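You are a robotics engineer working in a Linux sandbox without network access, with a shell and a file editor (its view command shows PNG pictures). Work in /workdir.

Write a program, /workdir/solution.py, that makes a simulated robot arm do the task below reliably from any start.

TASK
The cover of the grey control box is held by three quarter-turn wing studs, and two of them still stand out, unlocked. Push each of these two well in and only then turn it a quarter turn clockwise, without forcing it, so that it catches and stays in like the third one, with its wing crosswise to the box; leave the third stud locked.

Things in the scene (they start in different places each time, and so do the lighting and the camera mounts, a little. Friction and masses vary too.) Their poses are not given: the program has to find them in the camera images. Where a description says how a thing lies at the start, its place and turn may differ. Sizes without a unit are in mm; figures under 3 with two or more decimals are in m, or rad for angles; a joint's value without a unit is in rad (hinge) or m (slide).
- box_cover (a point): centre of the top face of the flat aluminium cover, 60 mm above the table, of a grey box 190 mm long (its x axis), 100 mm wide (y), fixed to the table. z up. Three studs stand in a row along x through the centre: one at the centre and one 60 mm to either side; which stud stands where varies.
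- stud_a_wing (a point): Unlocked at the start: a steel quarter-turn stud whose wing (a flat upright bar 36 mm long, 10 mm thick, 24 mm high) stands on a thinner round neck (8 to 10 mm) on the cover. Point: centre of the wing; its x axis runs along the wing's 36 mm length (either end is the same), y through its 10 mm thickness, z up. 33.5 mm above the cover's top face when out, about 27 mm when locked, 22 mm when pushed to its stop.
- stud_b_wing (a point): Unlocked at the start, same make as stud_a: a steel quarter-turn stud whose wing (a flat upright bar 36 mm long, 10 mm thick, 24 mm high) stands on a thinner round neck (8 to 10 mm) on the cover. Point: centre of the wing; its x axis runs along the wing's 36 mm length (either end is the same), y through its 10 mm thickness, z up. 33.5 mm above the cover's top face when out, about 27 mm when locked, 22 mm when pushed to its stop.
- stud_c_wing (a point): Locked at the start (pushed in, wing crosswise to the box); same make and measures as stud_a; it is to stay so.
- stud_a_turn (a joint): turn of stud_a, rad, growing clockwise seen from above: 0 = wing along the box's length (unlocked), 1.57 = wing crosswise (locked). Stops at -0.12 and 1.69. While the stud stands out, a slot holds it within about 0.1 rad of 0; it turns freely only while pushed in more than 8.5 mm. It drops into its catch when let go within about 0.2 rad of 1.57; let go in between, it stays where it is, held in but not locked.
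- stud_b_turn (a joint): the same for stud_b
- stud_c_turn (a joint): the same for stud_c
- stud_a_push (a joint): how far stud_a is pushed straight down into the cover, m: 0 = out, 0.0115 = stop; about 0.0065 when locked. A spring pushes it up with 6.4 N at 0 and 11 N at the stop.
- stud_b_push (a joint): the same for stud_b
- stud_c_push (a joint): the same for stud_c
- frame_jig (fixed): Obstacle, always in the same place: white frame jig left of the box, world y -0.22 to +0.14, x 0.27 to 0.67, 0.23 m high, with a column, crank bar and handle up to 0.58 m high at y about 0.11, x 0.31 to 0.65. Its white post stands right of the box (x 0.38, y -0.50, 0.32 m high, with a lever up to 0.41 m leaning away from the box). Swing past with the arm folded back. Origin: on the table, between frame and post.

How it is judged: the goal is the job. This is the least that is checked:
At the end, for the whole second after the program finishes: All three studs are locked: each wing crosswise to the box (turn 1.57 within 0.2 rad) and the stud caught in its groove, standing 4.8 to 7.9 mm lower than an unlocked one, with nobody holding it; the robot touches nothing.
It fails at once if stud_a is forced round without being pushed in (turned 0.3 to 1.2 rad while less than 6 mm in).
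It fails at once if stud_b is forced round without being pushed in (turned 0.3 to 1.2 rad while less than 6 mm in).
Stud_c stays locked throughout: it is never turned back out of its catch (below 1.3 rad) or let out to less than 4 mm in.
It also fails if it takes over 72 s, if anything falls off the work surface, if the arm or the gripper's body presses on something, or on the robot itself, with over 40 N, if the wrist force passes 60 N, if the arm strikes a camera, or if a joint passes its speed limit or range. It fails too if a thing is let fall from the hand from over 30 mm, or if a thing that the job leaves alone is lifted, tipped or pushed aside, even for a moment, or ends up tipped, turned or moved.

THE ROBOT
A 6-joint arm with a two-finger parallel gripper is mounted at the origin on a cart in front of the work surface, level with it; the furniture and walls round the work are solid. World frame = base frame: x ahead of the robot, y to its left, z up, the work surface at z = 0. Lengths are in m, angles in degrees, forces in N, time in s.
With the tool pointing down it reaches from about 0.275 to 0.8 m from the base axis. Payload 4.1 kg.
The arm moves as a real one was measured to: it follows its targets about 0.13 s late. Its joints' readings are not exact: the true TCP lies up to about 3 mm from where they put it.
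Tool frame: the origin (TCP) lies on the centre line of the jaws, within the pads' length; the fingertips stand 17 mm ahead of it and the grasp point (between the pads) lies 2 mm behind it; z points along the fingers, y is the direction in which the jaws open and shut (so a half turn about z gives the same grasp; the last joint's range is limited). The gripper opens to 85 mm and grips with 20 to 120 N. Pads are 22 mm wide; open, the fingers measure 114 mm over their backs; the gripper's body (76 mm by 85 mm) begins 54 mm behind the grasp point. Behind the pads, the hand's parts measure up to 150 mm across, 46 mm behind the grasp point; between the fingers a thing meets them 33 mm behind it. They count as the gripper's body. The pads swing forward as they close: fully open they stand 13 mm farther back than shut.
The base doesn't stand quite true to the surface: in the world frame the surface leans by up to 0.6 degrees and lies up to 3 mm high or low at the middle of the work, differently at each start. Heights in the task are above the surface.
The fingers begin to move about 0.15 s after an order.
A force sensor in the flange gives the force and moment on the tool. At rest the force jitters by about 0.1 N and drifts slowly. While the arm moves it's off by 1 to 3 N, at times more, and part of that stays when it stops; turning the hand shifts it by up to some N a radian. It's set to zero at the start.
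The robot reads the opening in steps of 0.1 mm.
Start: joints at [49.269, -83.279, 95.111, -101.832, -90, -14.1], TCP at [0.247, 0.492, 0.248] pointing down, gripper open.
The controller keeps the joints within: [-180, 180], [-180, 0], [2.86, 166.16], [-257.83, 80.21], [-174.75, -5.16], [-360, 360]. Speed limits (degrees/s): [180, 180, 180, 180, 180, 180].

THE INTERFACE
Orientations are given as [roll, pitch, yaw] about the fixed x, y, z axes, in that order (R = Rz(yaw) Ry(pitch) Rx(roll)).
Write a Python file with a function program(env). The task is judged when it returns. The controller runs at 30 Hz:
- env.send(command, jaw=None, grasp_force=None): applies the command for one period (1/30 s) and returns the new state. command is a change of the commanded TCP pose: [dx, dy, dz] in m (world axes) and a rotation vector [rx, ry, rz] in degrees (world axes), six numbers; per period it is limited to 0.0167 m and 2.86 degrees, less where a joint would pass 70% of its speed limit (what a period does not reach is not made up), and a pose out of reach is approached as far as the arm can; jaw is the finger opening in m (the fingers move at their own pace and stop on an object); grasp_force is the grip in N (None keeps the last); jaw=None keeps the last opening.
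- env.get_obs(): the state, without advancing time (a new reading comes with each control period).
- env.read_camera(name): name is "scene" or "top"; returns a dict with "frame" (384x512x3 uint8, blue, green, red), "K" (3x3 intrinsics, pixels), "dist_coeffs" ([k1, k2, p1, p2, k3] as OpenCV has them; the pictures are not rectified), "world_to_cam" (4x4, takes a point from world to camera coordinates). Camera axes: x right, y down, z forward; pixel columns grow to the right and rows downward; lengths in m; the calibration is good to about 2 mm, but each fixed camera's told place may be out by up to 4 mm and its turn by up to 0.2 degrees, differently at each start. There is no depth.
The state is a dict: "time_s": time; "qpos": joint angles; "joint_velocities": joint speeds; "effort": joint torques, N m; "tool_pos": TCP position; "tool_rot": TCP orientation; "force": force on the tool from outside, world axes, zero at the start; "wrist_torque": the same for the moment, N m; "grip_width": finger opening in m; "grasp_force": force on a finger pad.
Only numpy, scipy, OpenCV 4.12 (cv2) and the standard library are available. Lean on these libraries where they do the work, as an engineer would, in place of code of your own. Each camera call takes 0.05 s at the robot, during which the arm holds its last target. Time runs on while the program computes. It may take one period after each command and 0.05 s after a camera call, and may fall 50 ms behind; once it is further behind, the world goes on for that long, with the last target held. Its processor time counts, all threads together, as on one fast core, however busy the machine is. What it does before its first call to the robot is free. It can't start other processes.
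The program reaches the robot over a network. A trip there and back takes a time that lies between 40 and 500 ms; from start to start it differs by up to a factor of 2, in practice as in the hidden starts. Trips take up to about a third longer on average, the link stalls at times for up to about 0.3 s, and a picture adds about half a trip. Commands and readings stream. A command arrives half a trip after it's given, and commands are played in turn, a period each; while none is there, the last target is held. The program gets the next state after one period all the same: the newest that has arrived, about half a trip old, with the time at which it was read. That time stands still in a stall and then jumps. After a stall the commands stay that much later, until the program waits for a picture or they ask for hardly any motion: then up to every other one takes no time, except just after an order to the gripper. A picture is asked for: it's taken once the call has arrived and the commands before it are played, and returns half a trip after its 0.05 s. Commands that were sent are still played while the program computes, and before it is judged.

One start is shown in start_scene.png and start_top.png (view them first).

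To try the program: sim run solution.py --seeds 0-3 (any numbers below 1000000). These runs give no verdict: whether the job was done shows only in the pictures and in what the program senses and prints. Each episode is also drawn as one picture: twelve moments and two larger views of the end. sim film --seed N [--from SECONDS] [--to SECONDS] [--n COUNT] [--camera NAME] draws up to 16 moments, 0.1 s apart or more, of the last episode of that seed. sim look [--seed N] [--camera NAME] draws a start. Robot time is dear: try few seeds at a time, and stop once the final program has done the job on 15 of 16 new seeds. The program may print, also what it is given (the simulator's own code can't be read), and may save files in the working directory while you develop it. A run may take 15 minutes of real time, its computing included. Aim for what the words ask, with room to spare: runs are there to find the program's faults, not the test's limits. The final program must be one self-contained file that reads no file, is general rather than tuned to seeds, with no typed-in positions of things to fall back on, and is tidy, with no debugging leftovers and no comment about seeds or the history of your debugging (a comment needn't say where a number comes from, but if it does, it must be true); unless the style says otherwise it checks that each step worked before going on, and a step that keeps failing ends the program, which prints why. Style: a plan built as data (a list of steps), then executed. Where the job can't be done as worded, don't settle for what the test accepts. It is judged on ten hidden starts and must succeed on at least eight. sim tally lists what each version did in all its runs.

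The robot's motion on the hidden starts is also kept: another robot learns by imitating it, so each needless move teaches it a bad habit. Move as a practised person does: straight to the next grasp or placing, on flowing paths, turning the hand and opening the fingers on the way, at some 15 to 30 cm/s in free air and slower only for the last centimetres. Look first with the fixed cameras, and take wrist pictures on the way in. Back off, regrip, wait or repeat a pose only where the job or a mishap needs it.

View /workdir/start_scene.png

View /workdir/start_top.png

```bash
cd /workdir; ls -la; sim --help; sim run --help; sim look --help; sim film --help; nproc; python3 -c "import matplotlib"
```

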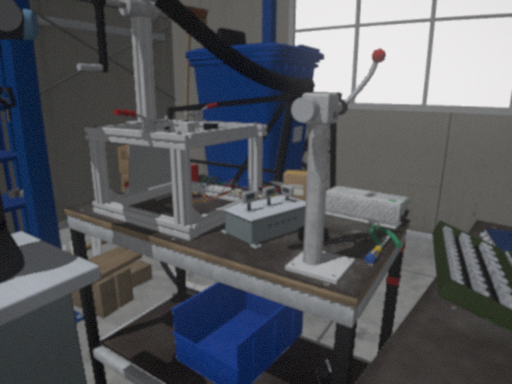

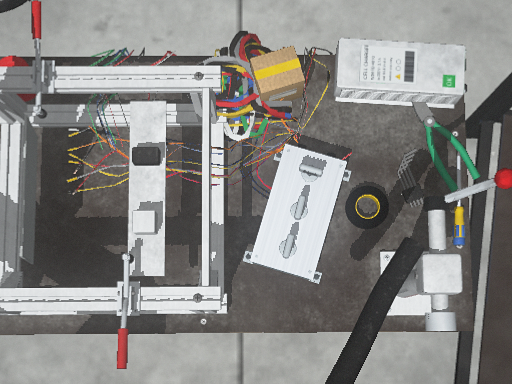

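```text
total 640
drwxr-xr-x  3 agent agent   4096 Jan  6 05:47 .
drwxr-xr-x 23 root  root    4096 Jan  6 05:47 ..
drwxr-xr-x  2 agent agent   4096 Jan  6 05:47 pics
-rw-r--r--  1 agent agent 315798 Jan  1  1970 start_scene.png
-rw-r--r--  1 agent agent 319527 Jan  1  1970 start_top.png
usage: sim [-h] {run,look,film,tally} ...

positional arguments:
  {run,look,film,tally}

options:
  -h, --help            show this help message and exit
usage: sim run [-h] [--seeds SEEDS] [--film] program

positional arguments:
  program

options:
  -h, --help     show this help message and exit
  --seeds SEEDS
  --film
usage: sim look [-h] [--seed SEED] [--camera CAMERA]

options:
  -h, --help       show this help message and exit
  --seed SEED
  --camera CAMERA
usage: sim film [-h] [--seed SEED] [--from START] [--to STOP] [--n N]
                [--camera CAMERA]

options:
  -h, --help       show this help message and exit
  --seed SEED
  --from START
  --to STOP
  --n N
  --camera CAMERA
4
Traceback (most recent call last):
  File "<string>", line 1, in <module>
    import matplotlib
ModuleNotFoundError: No module named 'matplotlib'
```

```bash
cd /workdir; for s in 0 1 2 3 4 5; do sim look --seed $s --camera top; done; sim look --seed 0; ls -la pics; sim tally
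```

```text
picture: /workdir/pics/look_1.png
picture: /workdir/pics/look_2.png
picture: /workdir/pics/look_3.png
picture: /workdir/pics/look_4.png
picture: /workdir/pics/look_5.png
picture: /workdir/pics/look_6.png
picture: /workdir/pics/look_7.png
total 2248
drwxr-xr-x 2 agent agent   4096 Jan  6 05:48 .
drwxr-xr-x 3 agent agent   4096 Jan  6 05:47 ..
-rw-r--r-- 1 agent agent 324363 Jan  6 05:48 look_1.png
-rw-r--r-- 1 agent agent 326211 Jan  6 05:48 look_2.png
-rw-r--r-- 1 agent agent 326516 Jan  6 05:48 look_3.png
-rw-r--r-- 1 agent agent 325683 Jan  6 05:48 look_4.png
-rw-r--r-- 1 agent agent 327856 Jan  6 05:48 look_5.png
-rw-r--r-- 1 agent agent 323634 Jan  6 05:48 look_6.png
-rw-r--r-- 1 agent agent 319727 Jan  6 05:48 look_7.png
no runs yet
```

```bash
cd /workdir; python3 -c "
import cv2,numpy as np
im=[cv2.imread(f'pics/look_{i}.png') for i in range(1,7)]
print(im[0].shape)
cv2.imwrite('m.png',np.vstack([np.hstack(im[:3]),np.hstack(im[3:])]))
"
cat > cap.py <<'E'
import numpy as np, pickle, time
def program(env):
    o=env.get_obs(); print(o)
    d={}
    for n in ['top','scene']:
        d[n]=[env.read_camera(n) for _ in range(3)]
        print(n,{k:v for k,v in d[n][0].items() if k!='frame'}, env.get_obs()['time_s'])
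    d['obs']=o
    pickle.dump(d,open(f'/workdir/cap/{int(time.time()*1000)}_{np.random.randint(1e6)}.pkl','wb'))
E
mkdir -p cap; sim run cap.py --seeds 0; ls cap
```

View /workdir/m.png

```text
(384, 512, 3)
seed 0: ran (2.27 s)
  peaks (forces smoothed over 0.04 s; joint_speed as a share of its limit): {'wrist_N': 0.03, 'joint_speed': 0.0}
  printed:
    {'time_s': 0.0, 'qpos': array([  49.26841162,  -83.27941552,   95.11145236, -101.83155975,
            -90.00021046,  -14.1009497 ]), 'joint_velocities': array([ 0.05153991, -0.07243164, -0.21400051, -0.01069853, -0.19610002,
            0.03647457]), 'effort': array([-4.43811001e-02, -2.81587697e+01, -2.26610615e+01, -2.51223349e+00,
           -5.73147152e-03,  1.46960706e-03]), 'tool_pos': array([0.24651481, 0.49163792, 0.24830186]), 'tool_rot': array([1.79999912e+02, 5.13988903e-04, 6.33693613e+01]), 'force': array([0., 0., 0.]), 'wrist_torque': array([-4.54392508e-05, -6.39344776e-04,  3.86746304e-04]), 'grasp_force': 0.0, 'grip_width': 0.085396}
    top {'K': array([[887.45653217,   0.        , 264.46976737],
           [  0.        , 887.45653217, 198.34208417],
           [  0.        ,   0.        ,   1.        ]]), 'dist_coeffs': array([0.02559725, 0.        , 0.        , 0.        , 0.        ]), 'world_to_cam': array([[ 0.0040462 , -0.99998649, -0.00326272, -0.2747584 ],
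           [-0.98867907, -0.00351102, -0.15000454,  0.5000252 ],
           [ 0.14999106,  0.00383273, -0.98867992,  1.32617083],
           [ 0.        ,  0.        ,  0.        ,  1.        ]])} 0.45
    scene {'K': array([[360.23768859,   0.        , 250.18169059],
           [  0.        , 360.23768859, 192.98243551],
           [  0.        ,   0.        ,   1.        ]]), 'dist_coeffs': array([-0.06345785,  0.        ,  0.        ,  0.        ,  0.        ]), 'world_to_cam': array([[ 0.55548935, -0.83080134, -0.03465138, -0.51071552],
           [-0.24556515, -0.12409082, -0.96140482,  0.15835317],
           [ 0.79443649,  0.54255931, -0.27294698,  0.64759821],
           [ 0.        ,  0.        ,  0.        ,  1.        ]])} 0.9333
1 run
1799214541861_325769.pkl
```

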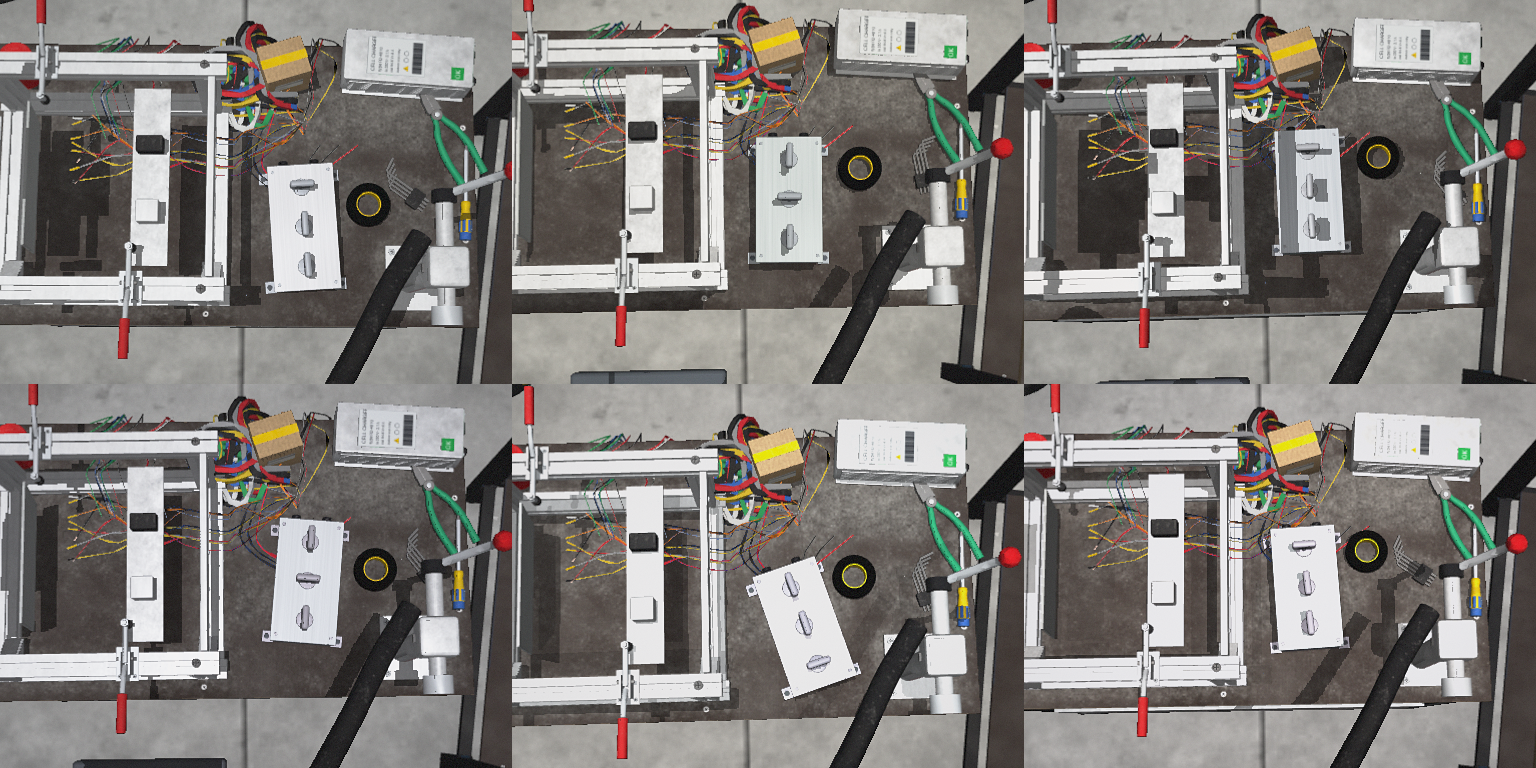

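```bash
cd /workdir; ls pics; sim look --camera foo; python3 -c "
import cv2,numpy as np
im=[cv2.imread(f'pics/look_{i}.png') for i in range(1,7)]
im=[cv2.resize(i[120:320,220:360],None,fx=4,fy=4,interpolation=cv2.INTER_CUBIC) for i in im]
cv2.imwrite('m.png',np.vstack([np.hstack(im[:3]),np.hstack(im[3:])]))
import pickle,glob
d=pickle.load(open(glob.glob('cap/*')[0],'rb'))
s=np.mean([f['frame'] for f in d['scene']],0).astype('uint8')
cv2.imwrite('s.png',cv2.resize(s,None,fx=3,fy=3,interpolation=cv2.INTER_CUBIC))
for n in ['top','scene']:
  print(np.std(d[n][0]['frame'].astype(float)-d[n][1]['frame']), np.linalg.inv(d[n][0]['world_to_cam'])[:3,3])
"
```

View /workdir/m.png

View /workdir/s.png

```text
look_1.png
look_2.png
look_3.png
look_4.png
look_5.png
look_6.png
look_7.png
2.505017769319612 [ 0.29656241 -0.27808195  1.38526806]
3.6404215007292824 [-0.19189259 -0.7560134   0.31130448]
refused: cameras: scene, top
```

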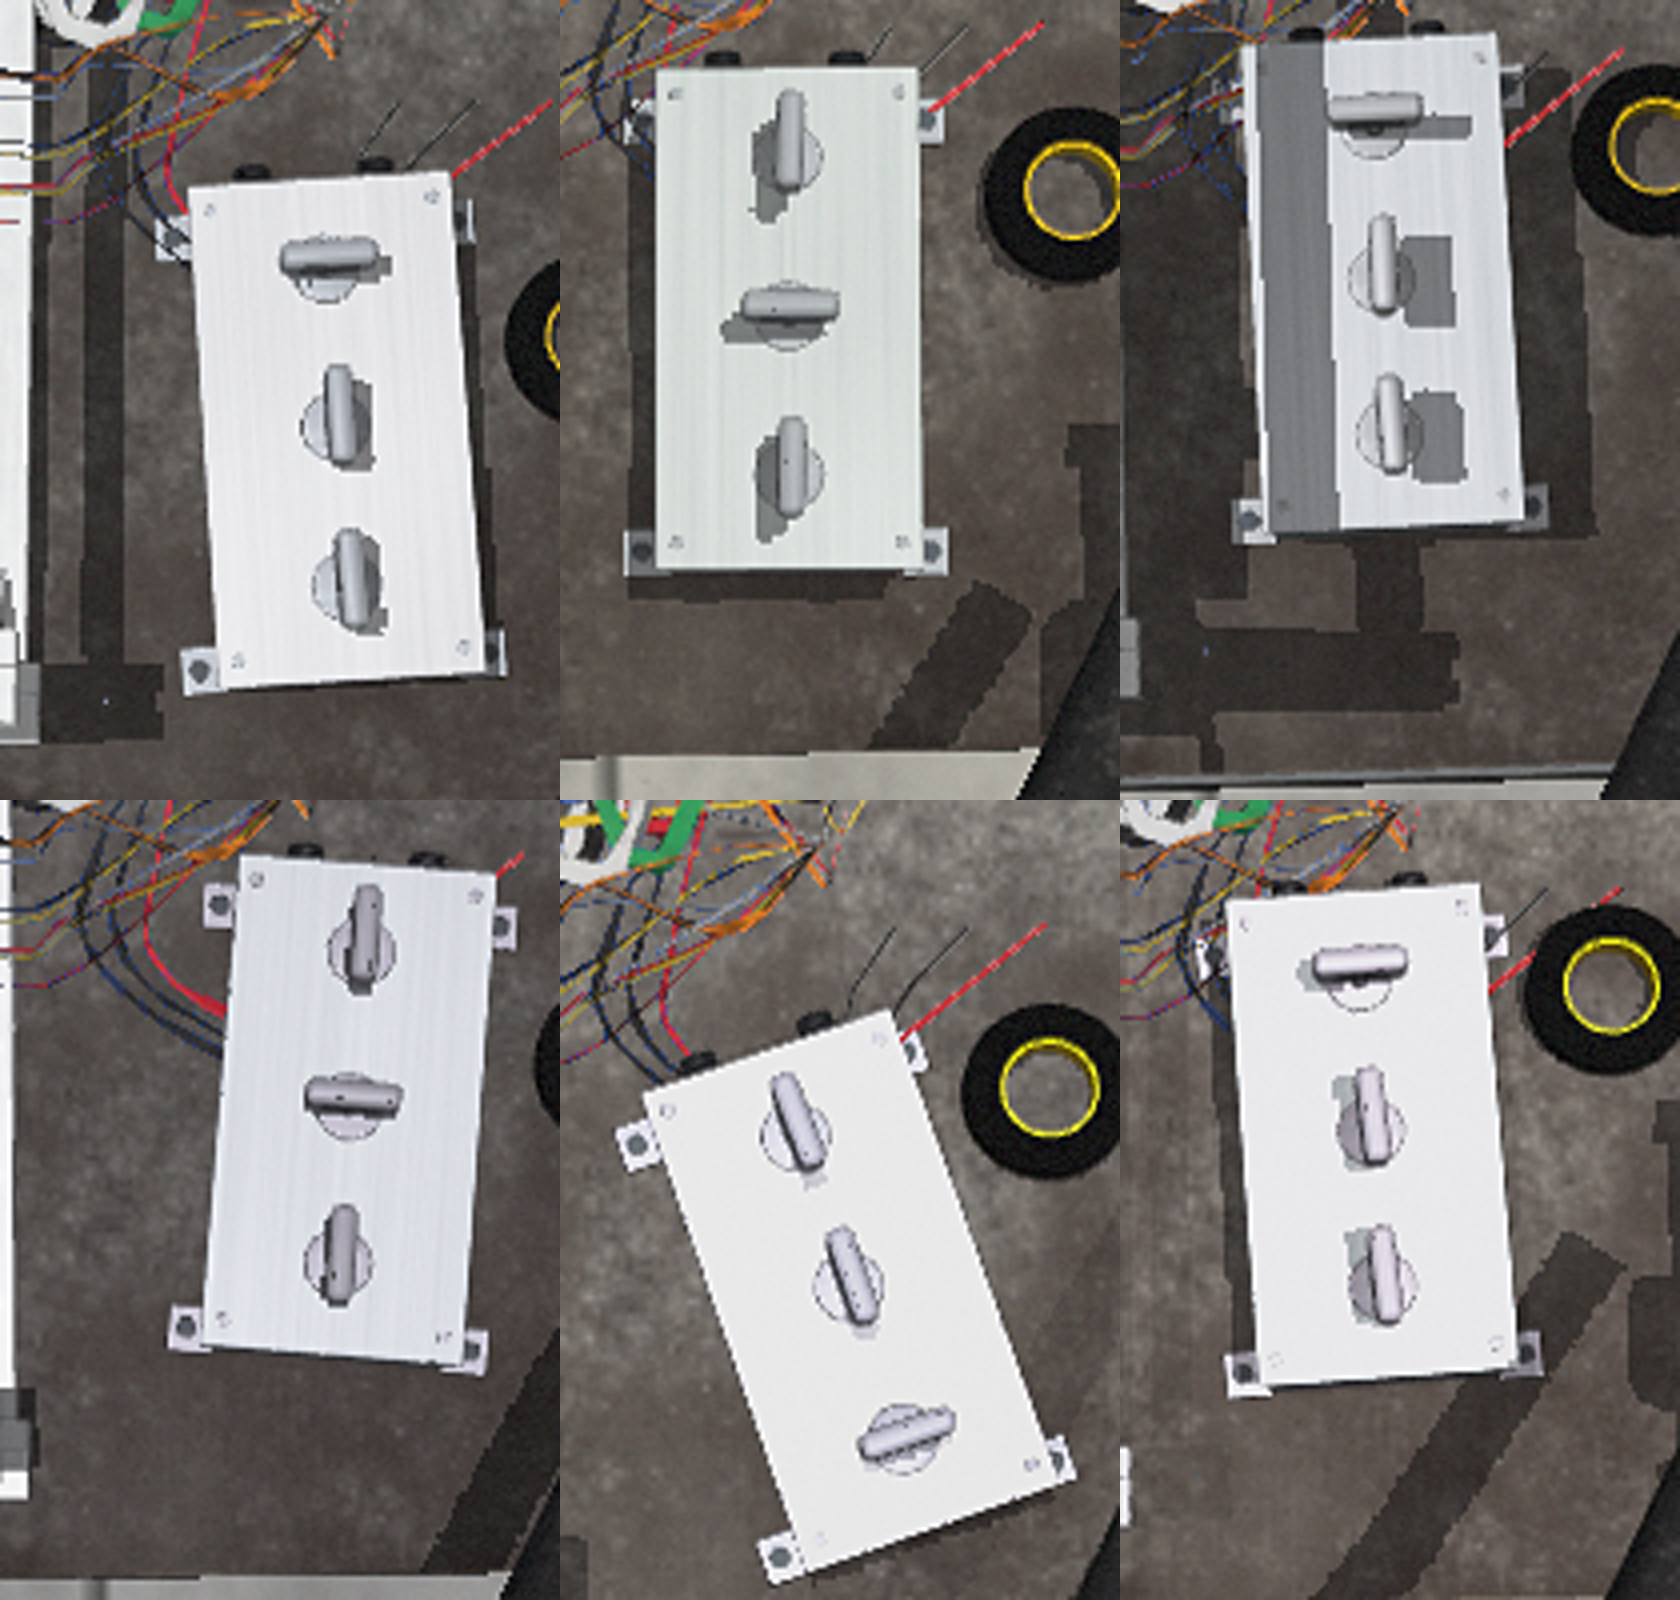

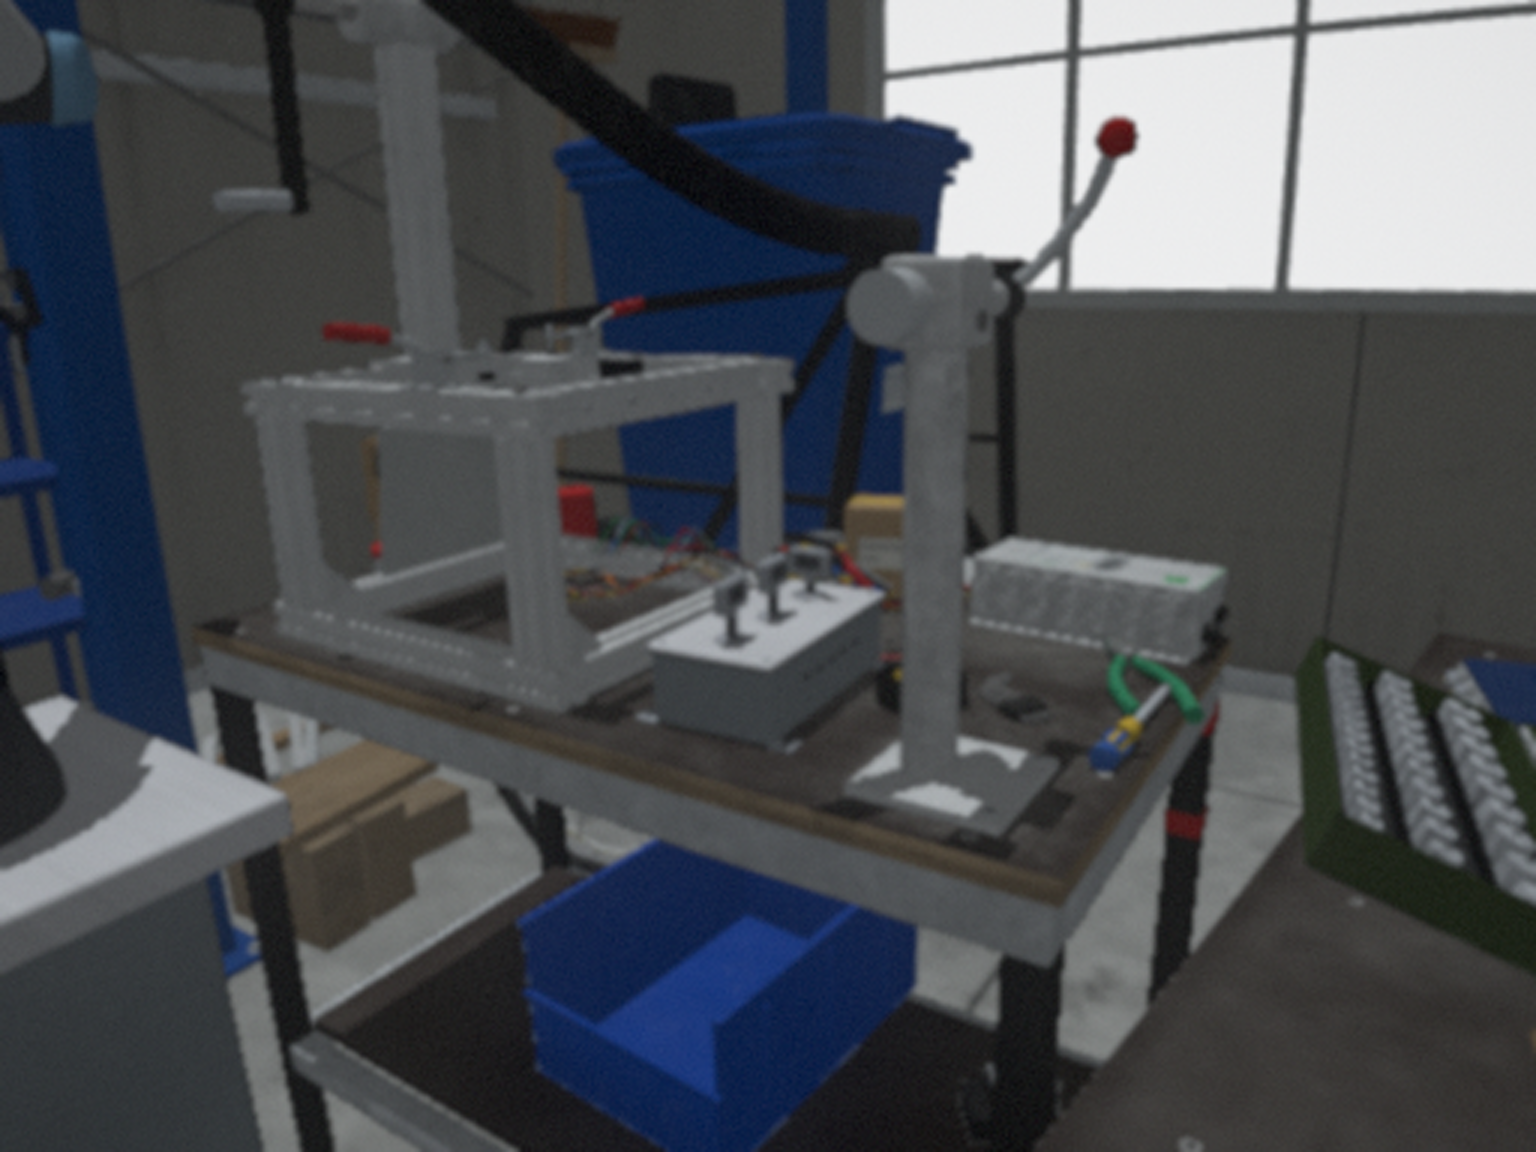

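```bash
cd /workdir; cat > cap.py <<'E'
import numpy as np, pickle, time
def program(env):
    d={}
    for n in ['top','scene']:
        d[n]=[env.read_camera(n)]
    f=f'{int(time.time()*1000)}_{np.random.randint(1e6)}_{d["top"][0]["K"][0,0]:.3f}'
    print(f, env.get_obs()['time_s'])
    pickle.dump(d,open(f'/workdir/cap/{f}.pkl','wb'))
E
mv cap/*.pkl cap/s0.pkl; sim run cap.py --seeds 1-19 > log.txt; head -12 log.txt; python3 - <<'E'
import re,os
t=open('log.txt').read()
for s,f,tt in re.findall(r'seed (\d+): ran.*?printed:\s+(\S+) (\S+)',t,re.S):
    os.rename(f'cap/{f}.pkl',f'cap/s{s}.pkl'); print(s,tt,end='; ')
E
ls pics
```

```text
seed 1: ran (1.6 s)
  peaks (forces smoothed over 0.04 s; joint_speed as a share of its limit): {'wrist_N': 0.03, 'joint_speed': 0.0}
  printed:
    1799214618006_167396_887.457 0.2667
seed 2: ran (1.66 s)
  peaks (forces smoothed over 0.04 s; joint_speed as a share of its limit): {'wrist_N': 0.02, 'joint_speed': 0.0}
  printed:
    1799214617545_109818_887.457 0.3167
seed 3: ran (1.55 s)
  peaks (forces smoothed over 0.04 s; joint_speed as a share of its limit): {'wrist_N': 0.02, 'joint_speed': 0.0}
  printed:
    1799214617518_444407_887.457 0.225
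1 0.2667; 2 0.3167; 3 0.225; 4 0.3; 5 0.25; 6 0.275; 7 0.275; 8 0.2333; 9 0.2333; 10 0.25; 11 0.25; 12 0.3333; 13 0.2167; 14 0.275; 15 0.2833; 16 0.3333; 17 0.3083; 18 0.3; 19 0.2583; look_1.png
look_2.png
look_3.png
look_4.png
look_5.png
look_6.png
look_7.png
```

```bash
cd /workdir; cat > util.py <<'E'
import pickle,cv2,numpy as np
def load(s): 
    d=pickle.load(open(f'cap/s{s}.pkl','rb')); return d['top'][0],d['scene'][0]
def ray(c,uv):
    p=cv2.undistortPoints(np.array(uv,float).reshape(1,1,2),c['K'],c['dist_coeffs']).ravel()
    T=np.linalg.inv(c['world_to_cam']); d=T[:3,:3]@[p[0],p[1],1]; return T[:3,3],d/np.linalg.norm(d)
def tri(a,u,b,v):
    o1,d1=ray(a,u);o2,d2=ray(b,v)
    t=np.linalg.lstsq(np.c_[d1,-d2],o2-o1,rcond=None)[0]
    return (o1+t[0]*d1).round(3),round(np.linalg.norm(o1+t[0]*d1-o2-t[1]*d2),4)
def atz(c,uv,z):
    o,d=ray(c,uv); return o+d*(z-o[2])/d[2]
E
python3 - <<'E'
from util import *
t,s=load(0)
print('clamp tip',tri(t,(122,357),s,(325/3,331/3)))
print('hose end',tri(t,(421,234),s,(915/3,240/3)))
print('ball',tri(t,(515,170),s,(1117/3,135/3)))
print('post cyl',tri(t,(447,322),s,(880/3,305/3)))
print('frame corner',atz(t,(228,305),.23),atz(t,(228,55),.23))
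for v in [(800,215),(700,170),(600,105),(500,35),(460,0)]:
    best=min((tri(t,np.array([421,234])*(1-a)+a*np.array([340,384]),s,np.array(v)/3)[::-1] for a in np.linspace(0,3,300)),key=lambda x:x[0])
    print(v,best)
o,d=ray(s,(215/3,200/3)); print('handle',o+d*(.11-o[1])/d[1]);o,d=ray(s,(300/3,200/3)); print('handle',o+d*(.11-o[1])/d[1])
o,d=ray(s,(270/3,0/3)); print('bar',o+d*(.11-o[1])/d[1])
o,d=ray(s,(410/3,100/3)); print('col',o+d*(.11-o[1])/d[1])
ims=[load(i)[0]['frame'][100:330,200:390] for i in range(20)]
cv2.imwrite('m.png',cv2.resize(np.vstack([np.hstack(ims[i:i+5]) for i in range(0,20,5)]),None,fx=1.8,fy=1.8))
for i in range(6): print([np.linalg.inv(c['world_to_cam'])[:3,3].round(3) for c in load(i)])
E
```

View /workdir/m.png

```text
clamp tip (array([ 0.267, -0.101,  0.285]), np.float64(0.0017))
hose end (array([ 0.415, -0.462,  0.326]), np.float64(0.006))
ball (array([ 0.482, -0.561,  0.383]), np.float64(0.0049))
post cyl (array([ 0.311, -0.496,  0.294]), np.float64(0.0014))
frame corner [ 0.3322002  -0.22702151  0.23      ] [ 0.66722594 -0.22361578  0.23      ]
(800, 215) (np.float64(0.0005), array([ 0.354, -0.426,  0.343]))
(700, 170) (np.float64(0.0006), array([ 0.304, -0.395,  0.366]))
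(600, 105) (np.float64(0.0003), array([ 0.258, -0.366,  0.398]))
(500, 35) (np.float64(0.0001), array([ 0.217, -0.34 ,  0.43 ]))
(460, 0) (np.float64(0.0006), array([ 0.202, -0.329,  0.445]))
handle [0.32338939 0.11       0.38875849]
handle [0.40317229 0.11       0.39018229]
bar [0.39667515 0.11       0.55153252]
col [0.53531444 0.11       0.48412016]
[array([ 0.297, -0.278,  1.385]), array([-0.192, -0.756,  0.311])]
[array([ 0.31 , -0.281,  1.381]), array([-0.174, -0.736,  0.321])]
[array([ 0.281, -0.298,  1.405]), array([-0.197, -0.758,  0.317])]
[array([ 0.285, -0.293,  1.397]), array([-0.19 , -0.746,  0.315])]
[array([ 0.308, -0.281,  1.381]), array([-0.178, -0.733,  0.343])]
[array([ 0.274, -0.295,  1.406]), array([-0.186, -0.731,  0.309])]
```

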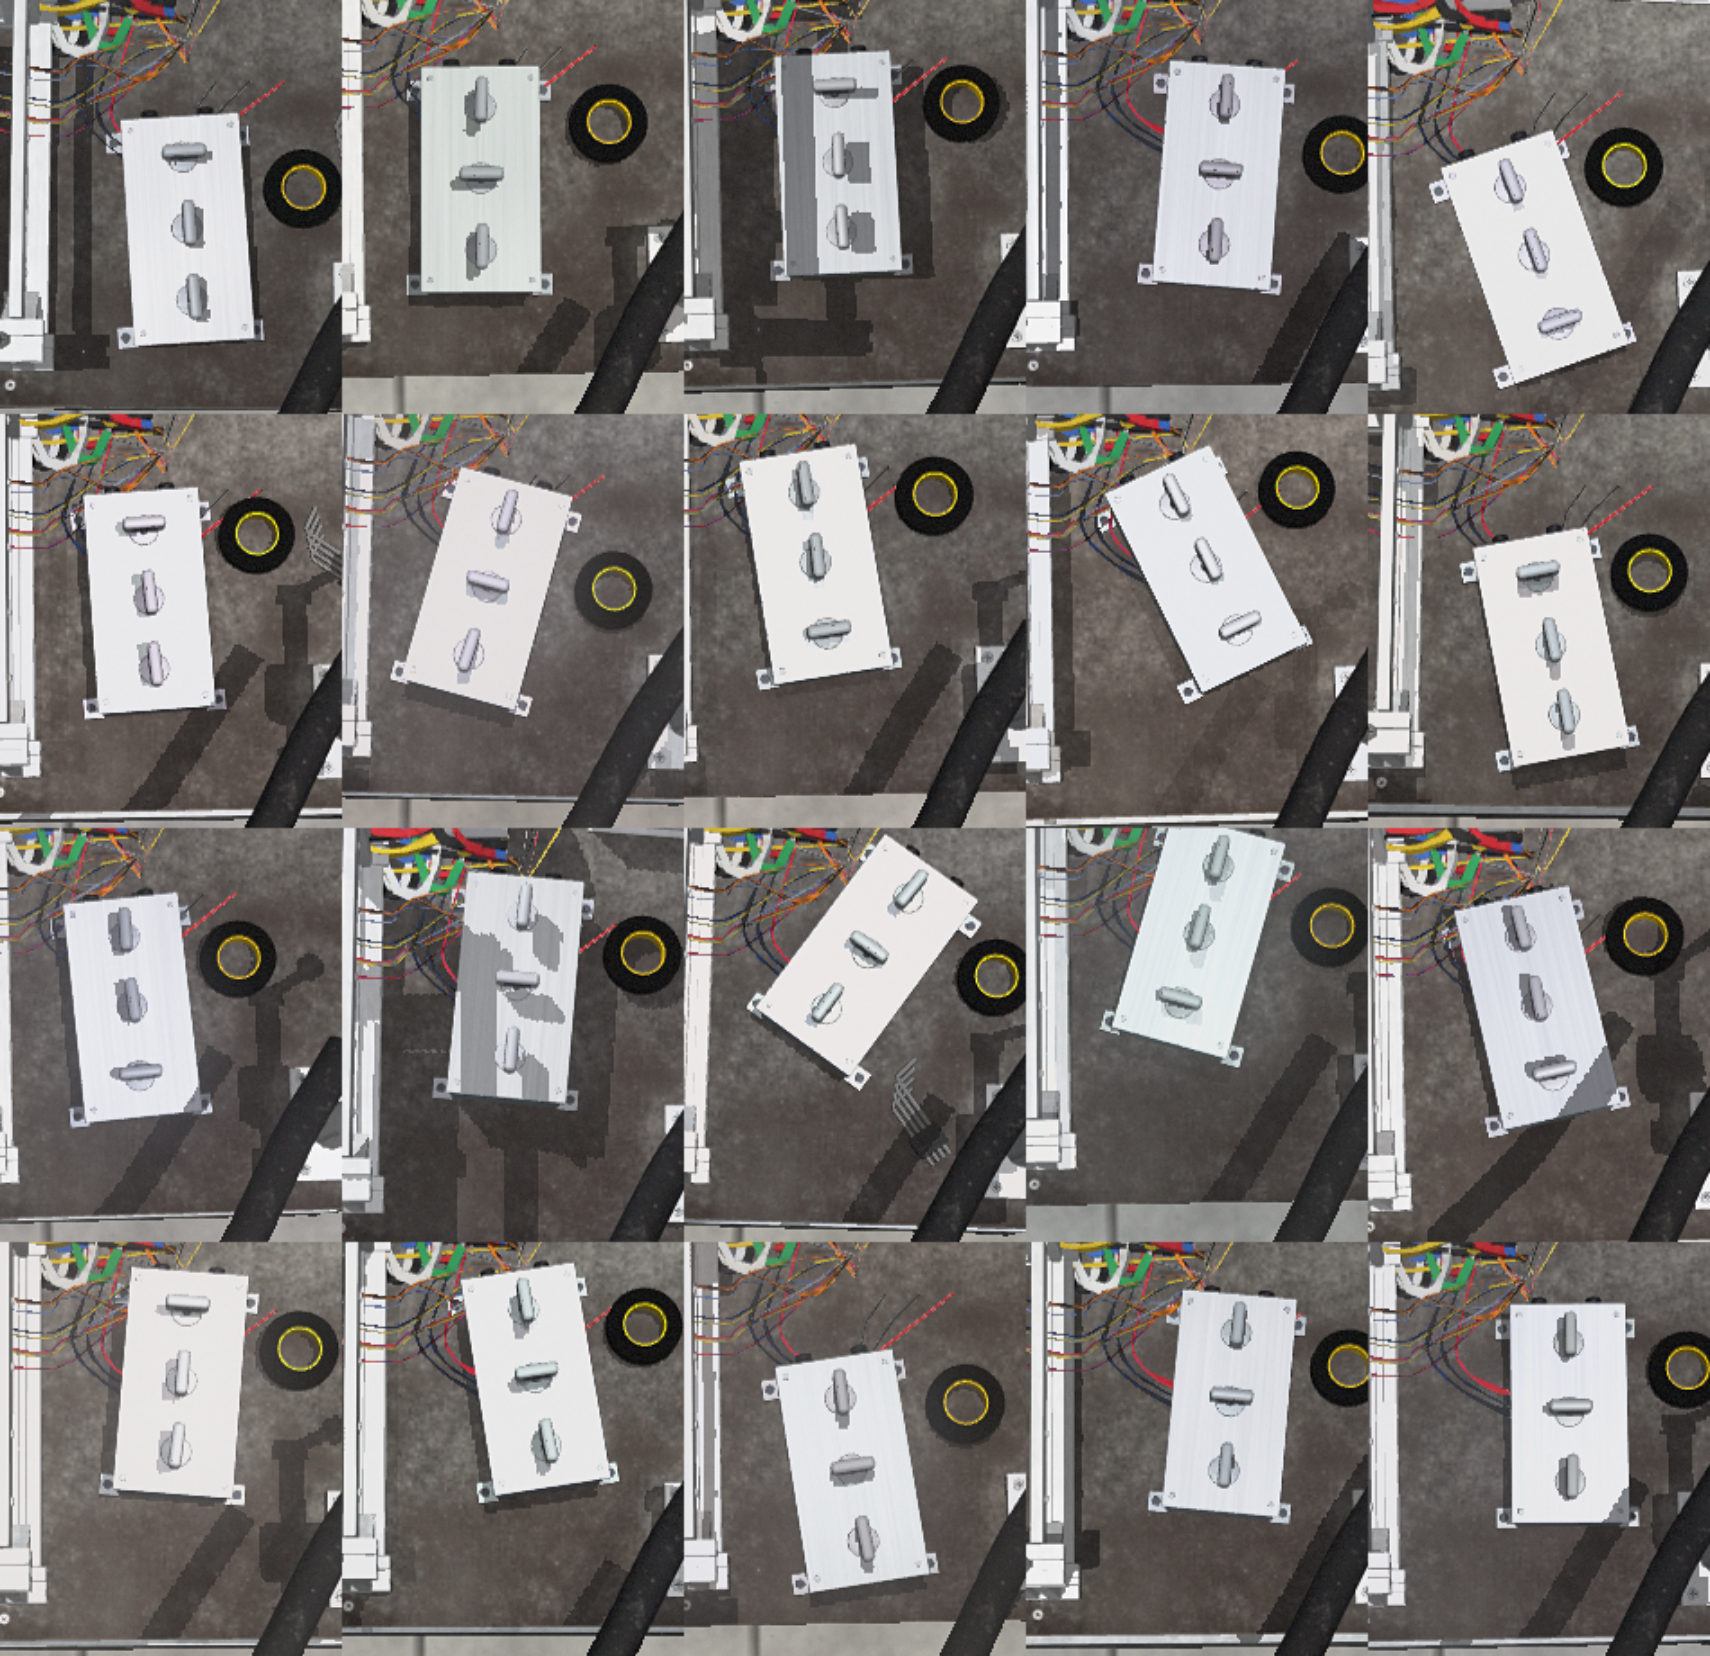

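```bash
cd /workdir; cat > vis.py <<'E'
import cv2
import numpy as np
from scipy.ndimage import map_coordinates, uniform_filter1d
from scipy.optimize import least_squares

COVER_HALF = np.array([0.095, 0.050])
COVER_Z = 0.060
STUD_PITCH = 0.060
WING_Z_OUT, WING_Z_LOCKED = 0.0335, 0.027
WING_LENGTH, WING_THICKNESS, WING_HEIGHT = 0.036, 0.010, 0.024

class Failure(Exception):
    pass

def rot2(angle):
    c, s = np.cos(angle), np.sin(angle)
    return np.array([[c, -s], [s, c]])

class Picture:
    """A camera picture that can be read at points of a level plane of the world."""

    def __init__(self, shot):
        self.grey = cv2.cvtColor(shot["frame"], cv2.COLOR_BGR2GRAY).astype(np.float32)
        self.K, self.dist, self.pose = shot["K"], shot["dist_coeffs"], shot["world_to_cam"]

    def sample(self, xy, z):
        points = np.c_[xy.reshape(-1, 2), np.full(xy.size // 2, z)]
        in_cam = points @ self.pose[:3, :3].T + self.pose[:3, 3]
        uv = cv2.projectPoints(in_cam, np.zeros(3), np.zeros(3), self.K, self.dist)[0][:, 0]
        return map_coordinates(self.grey, uv.T[::-1], order=1, mode="nearest").reshape(xy.shape[:-1])

def grid(xs, ys):
    return np.stack(np.meshgrid(xs, ys, indexing="ij"), axis=-1)

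def search_cover(picture):
    step, n = 0.0025, 90
    middle = np.array([0.48, -0.35])
    axis = np.arange(-n, n + 1) * step
    plan = np.log(picture.sample(middle + grid(axis, axis), COVER_Z) + 10)
    plan = cv2.GaussianBlur(plan, (0, 0), 0.8)
    a, b = np.round(COVER_HALF / step).astype(int)
    best = (-np.inf,)
    for yaw in np.arange(-90, 90, 2.0):
        turned = cv2.warpAffine(plan, cv2.getRotationMatrix2D((n, n), -yaw, 1), plan.shape, borderMode=cv2.BORDER_REPLICATE)
        gx, gy = (np.clip(g, -0.2, 0.2) / 0.2 for g in np.gradient(turned))
        ends, sides = uniform_filter1d(gx, 2 * b, axis=1), uniform_filter1d(gy, 2 * a, axis=0)
        edges = np.stack([ends[:-2 * a, b:-b], -ends[2 * a:, b:-b], sides[a:-a, :-2 * b], -sides[a:-a, 2 * b:]])
        score = (edges.mean(axis=0) + edges.min(axis=0)) / 2
        i, j = np.unravel_index(score.argmax(), score.shape)
        if score[i, j] > best[0]:
            best = (score[i, j], middle + rot2(np.radians(yaw)) @ [axis[i + a], axis[j + b]], np.radians(yaw))
    return best

def fit_cover(picture, centre, yaw):
    spots, normals = [], []
    for k in (0, 1):
        for sign in (-1, 1):
            normal, along = sign * np.eye(2)[k], np.eye(2)[1 - k]
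            for s in np.arange(0.006 - COVER_HALF[1 - k], COVER_HALF[1 - k] - 0.005, 0.002):
                spots.append(normal * COVER_HALF[k] + along * s)
                normals.append(normal)
    spots, normals = np.array(spots), np.array(normals)
    for reach in (0.006, 0.004):
        offsets = np.arange(-reach, reach + 1e-6, 0.00025)
        lines = centre + (spots[:, None] + offsets[:, None] * normals[:, None]) @ rot2(yaw).T
        fall = -np.gradient(uniform_filter1d(picture.sample(lines, COVER_Z), 3, axis=1), axis=1)
        weight = np.maximum(fall - 0.5 * fall.max(axis=1, keepdims=True), 0) + 1e-9
        edge = np.einsum("ij,ijk->ik", weight / weight.sum(axis=1, keepdims=True), lines)
        def misfit(p):
            return np.sum(((edge - p[:2]) @ rot2(p[2]) - spots) * normals, axis=1) - np.abs(normals) @ p[3:]
        fit = least_squares(misfit, [*centre, yaw, 0, 0], loss="cauchy", f_scale=0.0004)
        centre, yaw = fit.x[:2], fit.x[2]
    return centre, yaw, fit.x[3:], np.mean(np.abs(fit.fun) < 0.001)

def wing_score(picture, centre, yaw, height):
    patch = grid(np.arange(-0.016, 0.0161, 0.001), np.arange(-0.007, 0.0071, 0.001))
    scores = []
    for turn in (-0.1, -0.05, 0, 0.05, 0.1):
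        grey = np.log(picture.sample(centre + patch @ rot2(yaw + turn).T, COVER_Z + height + 0.007) + 10)
        along, across = np.gradient(grey)
        scores.append(np.abs(np.median(across, axis=0)).mean() - 0.5*np.abs(along).mean())
    return max(scores)
E
cat > tv.py <<'E'
from util import *
from vis import *
import time
ims=[]
for s in range(20):
    t,_=load(s); t0=time.process_time(); P=Picture(t)
    sc,c0,y0=search_cover(P); c,y,sz,inl=fit_cover(P,c0,y0)
    studs=[c+rot2(y)@[k*.06,0] for k in (-1,0,1)]
    w=np.array([[wing_score(P,p,y,.0335),wing_score(P,p,y+np.pi/2,.027)] for p in studs])
    print(s,round(sc,2),c.round(4),np.degrees(y).round(1),(sz*1e3).round(2),round(inl,2),(w[:,1]-w[:,0]).round(3),'ymax',max(p[1] for p in studs).round(3),'ymin',min(p[1] for p in studs).round(3),round(time.process_time()-t0,2))
    im=P.sample(c+grid(np.arange(.11,-.11,-.0005),np.arange(.04,-.04,-.0005))@rot2(y).T,.06+.04).astype('uint8')
    im=cv2.cvtColor(im,8)
    for k in (-1,0,1): cv2.circle(im,(80,220+120*k),2,(0,0,255),-1)
    ims.append(im)
cv2.imwrite('m.png',np.vstack([np.hstack(ims[:10]),np.hstack(ims[10:])]))
E
python3 tv.py
```

View /workdir/m.png

```text
0 0.96 [ 0.4554 -0.3317] 3.7 [ 0.01 -0.26] 0.98 [-0.143 -0.149  0.143] ymax -0.328 ymin -0.336 0.17
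1 0.96 [ 0.4656 -0.3105] -0.9 [-0.64 -0.44] 0.99 [-0.111  0.147 -0.095] ymax -0.309 ymin -0.311 0.21
2 0.93 [ 0.4929 -0.3174] 1.1 [-0.24 -0.36] 0.98 [-0.108 -0.117  0.157] ymax -0.316 ymin -0.318 0.21
3 0.96 [ 0.4799 -0.3488] -5.4 [-0.42 -0.7 ] 0.97 [-0.164  0.155 -0.134] ymax -0.343 ymin -0.355 0.21
4 0.91 [ 0.4375 -0.3341] 17.4 [-0.37 -0.4 ] 0.97 [ 0.124 -0.173 -0.18 ] ymax -0.316 ymin -0.352 0.22
5 0.97 [ 0.4813 -0.3158] 3.0 [-0.6  -0.56] 0.99 [-0.128 -0.129  0.174] ymax -0.313 ymin -0.319 0.18
6 0.94 [ 0.4813 -0.3186] -14.2 [-0.08 -0.23] 0.96 [-0.105  0.116 -0.106] ymax -0.304 ymin -0.333 0.2
7 0.96 [ 0.4989 -0.3212] 8.3 [-0.04 -0.39] 0.99 [ 0.146 -0.158 -0.151] ymax -0.313 ymin -0.33 0.2
8 0.98 [ 0.5106 -0.3486] 24.2 [-0.24 -0.23] 0.95 [ 0.172 -0.2   -0.19 ] ymax -0.324 ymin -0.373 0.18
9 0.93 [ 0.443 -0.326] 11.2 [-0.43 -0.41] 0.98 [-0.148 -0.144  0.156] ymax -0.314 ymin -0.338 0.19
10 0.95 [ 0.4814 -0.3195] 4.4 [-0.42 -0.5 ] 0.99 [ 0.143 -0.094 -0.095] ymax -0.315 ymin -0.324 0.2
11 0.95 [ 0.5171 -0.3305] -4.8 [-0.48 -0.57] 0.99 [-0.114  0.129 -0.098] ymax -0.325 ymin -0.336 0.18
12 0.93 [ 0.5337 -0.3484] -34.9 [ 0.01 -0.27] 0.98 [-0.165  0.162 -0.162] ymax -0.314 ymin -0.383 0.2
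13 0.96 [ 0.5301 -0.3278] -16.8 [-0.35 -0.42] 0.99 [ 0.129 -0.09  -0.091] ymax -0.31 ymin -0.345 0.19
14 0.88 [ 0.4979 -0.3247] 11.5 [-0.21 -0.37] 0.98 [ 0.17  -0.117 -0.125] ymax -0.313 ymin -0.337 0.19
15 0.9 [ 0.5154 -0.3327] -5.1 [-0.56 -0.5 ] 1.0 [-0.089 -0.095  0.115] ymax -0.327 ymin -0.338 0.21
16 0.94 [ 0.5136 -0.3481] 8.7 [-0.09 -0.28] 0.99 [-0.164  0.164 -0.158] ymax -0.339 ymin -0.357 0.18
17 0.93 [ 0.427  -0.3238] 7.8 [-0.41 -0.51] 0.98 [-0.144  0.106 -0.149] ymax -0.316 ymin -0.332 0.19
18 0.95 [ 0.5006 -0.3471] -6.0 [-0.48 -0.63] 0.98 [-0.114  0.159 -0.142] ymax -0.341 ymin -0.353 0.21
19 0.95 [ 0.4956 -0.3591] -0.6 [-0.44 -0.57] 0.99 [-0.123  0.18  -0.143] ymax -0.358 ymin -0.36 0.2
```

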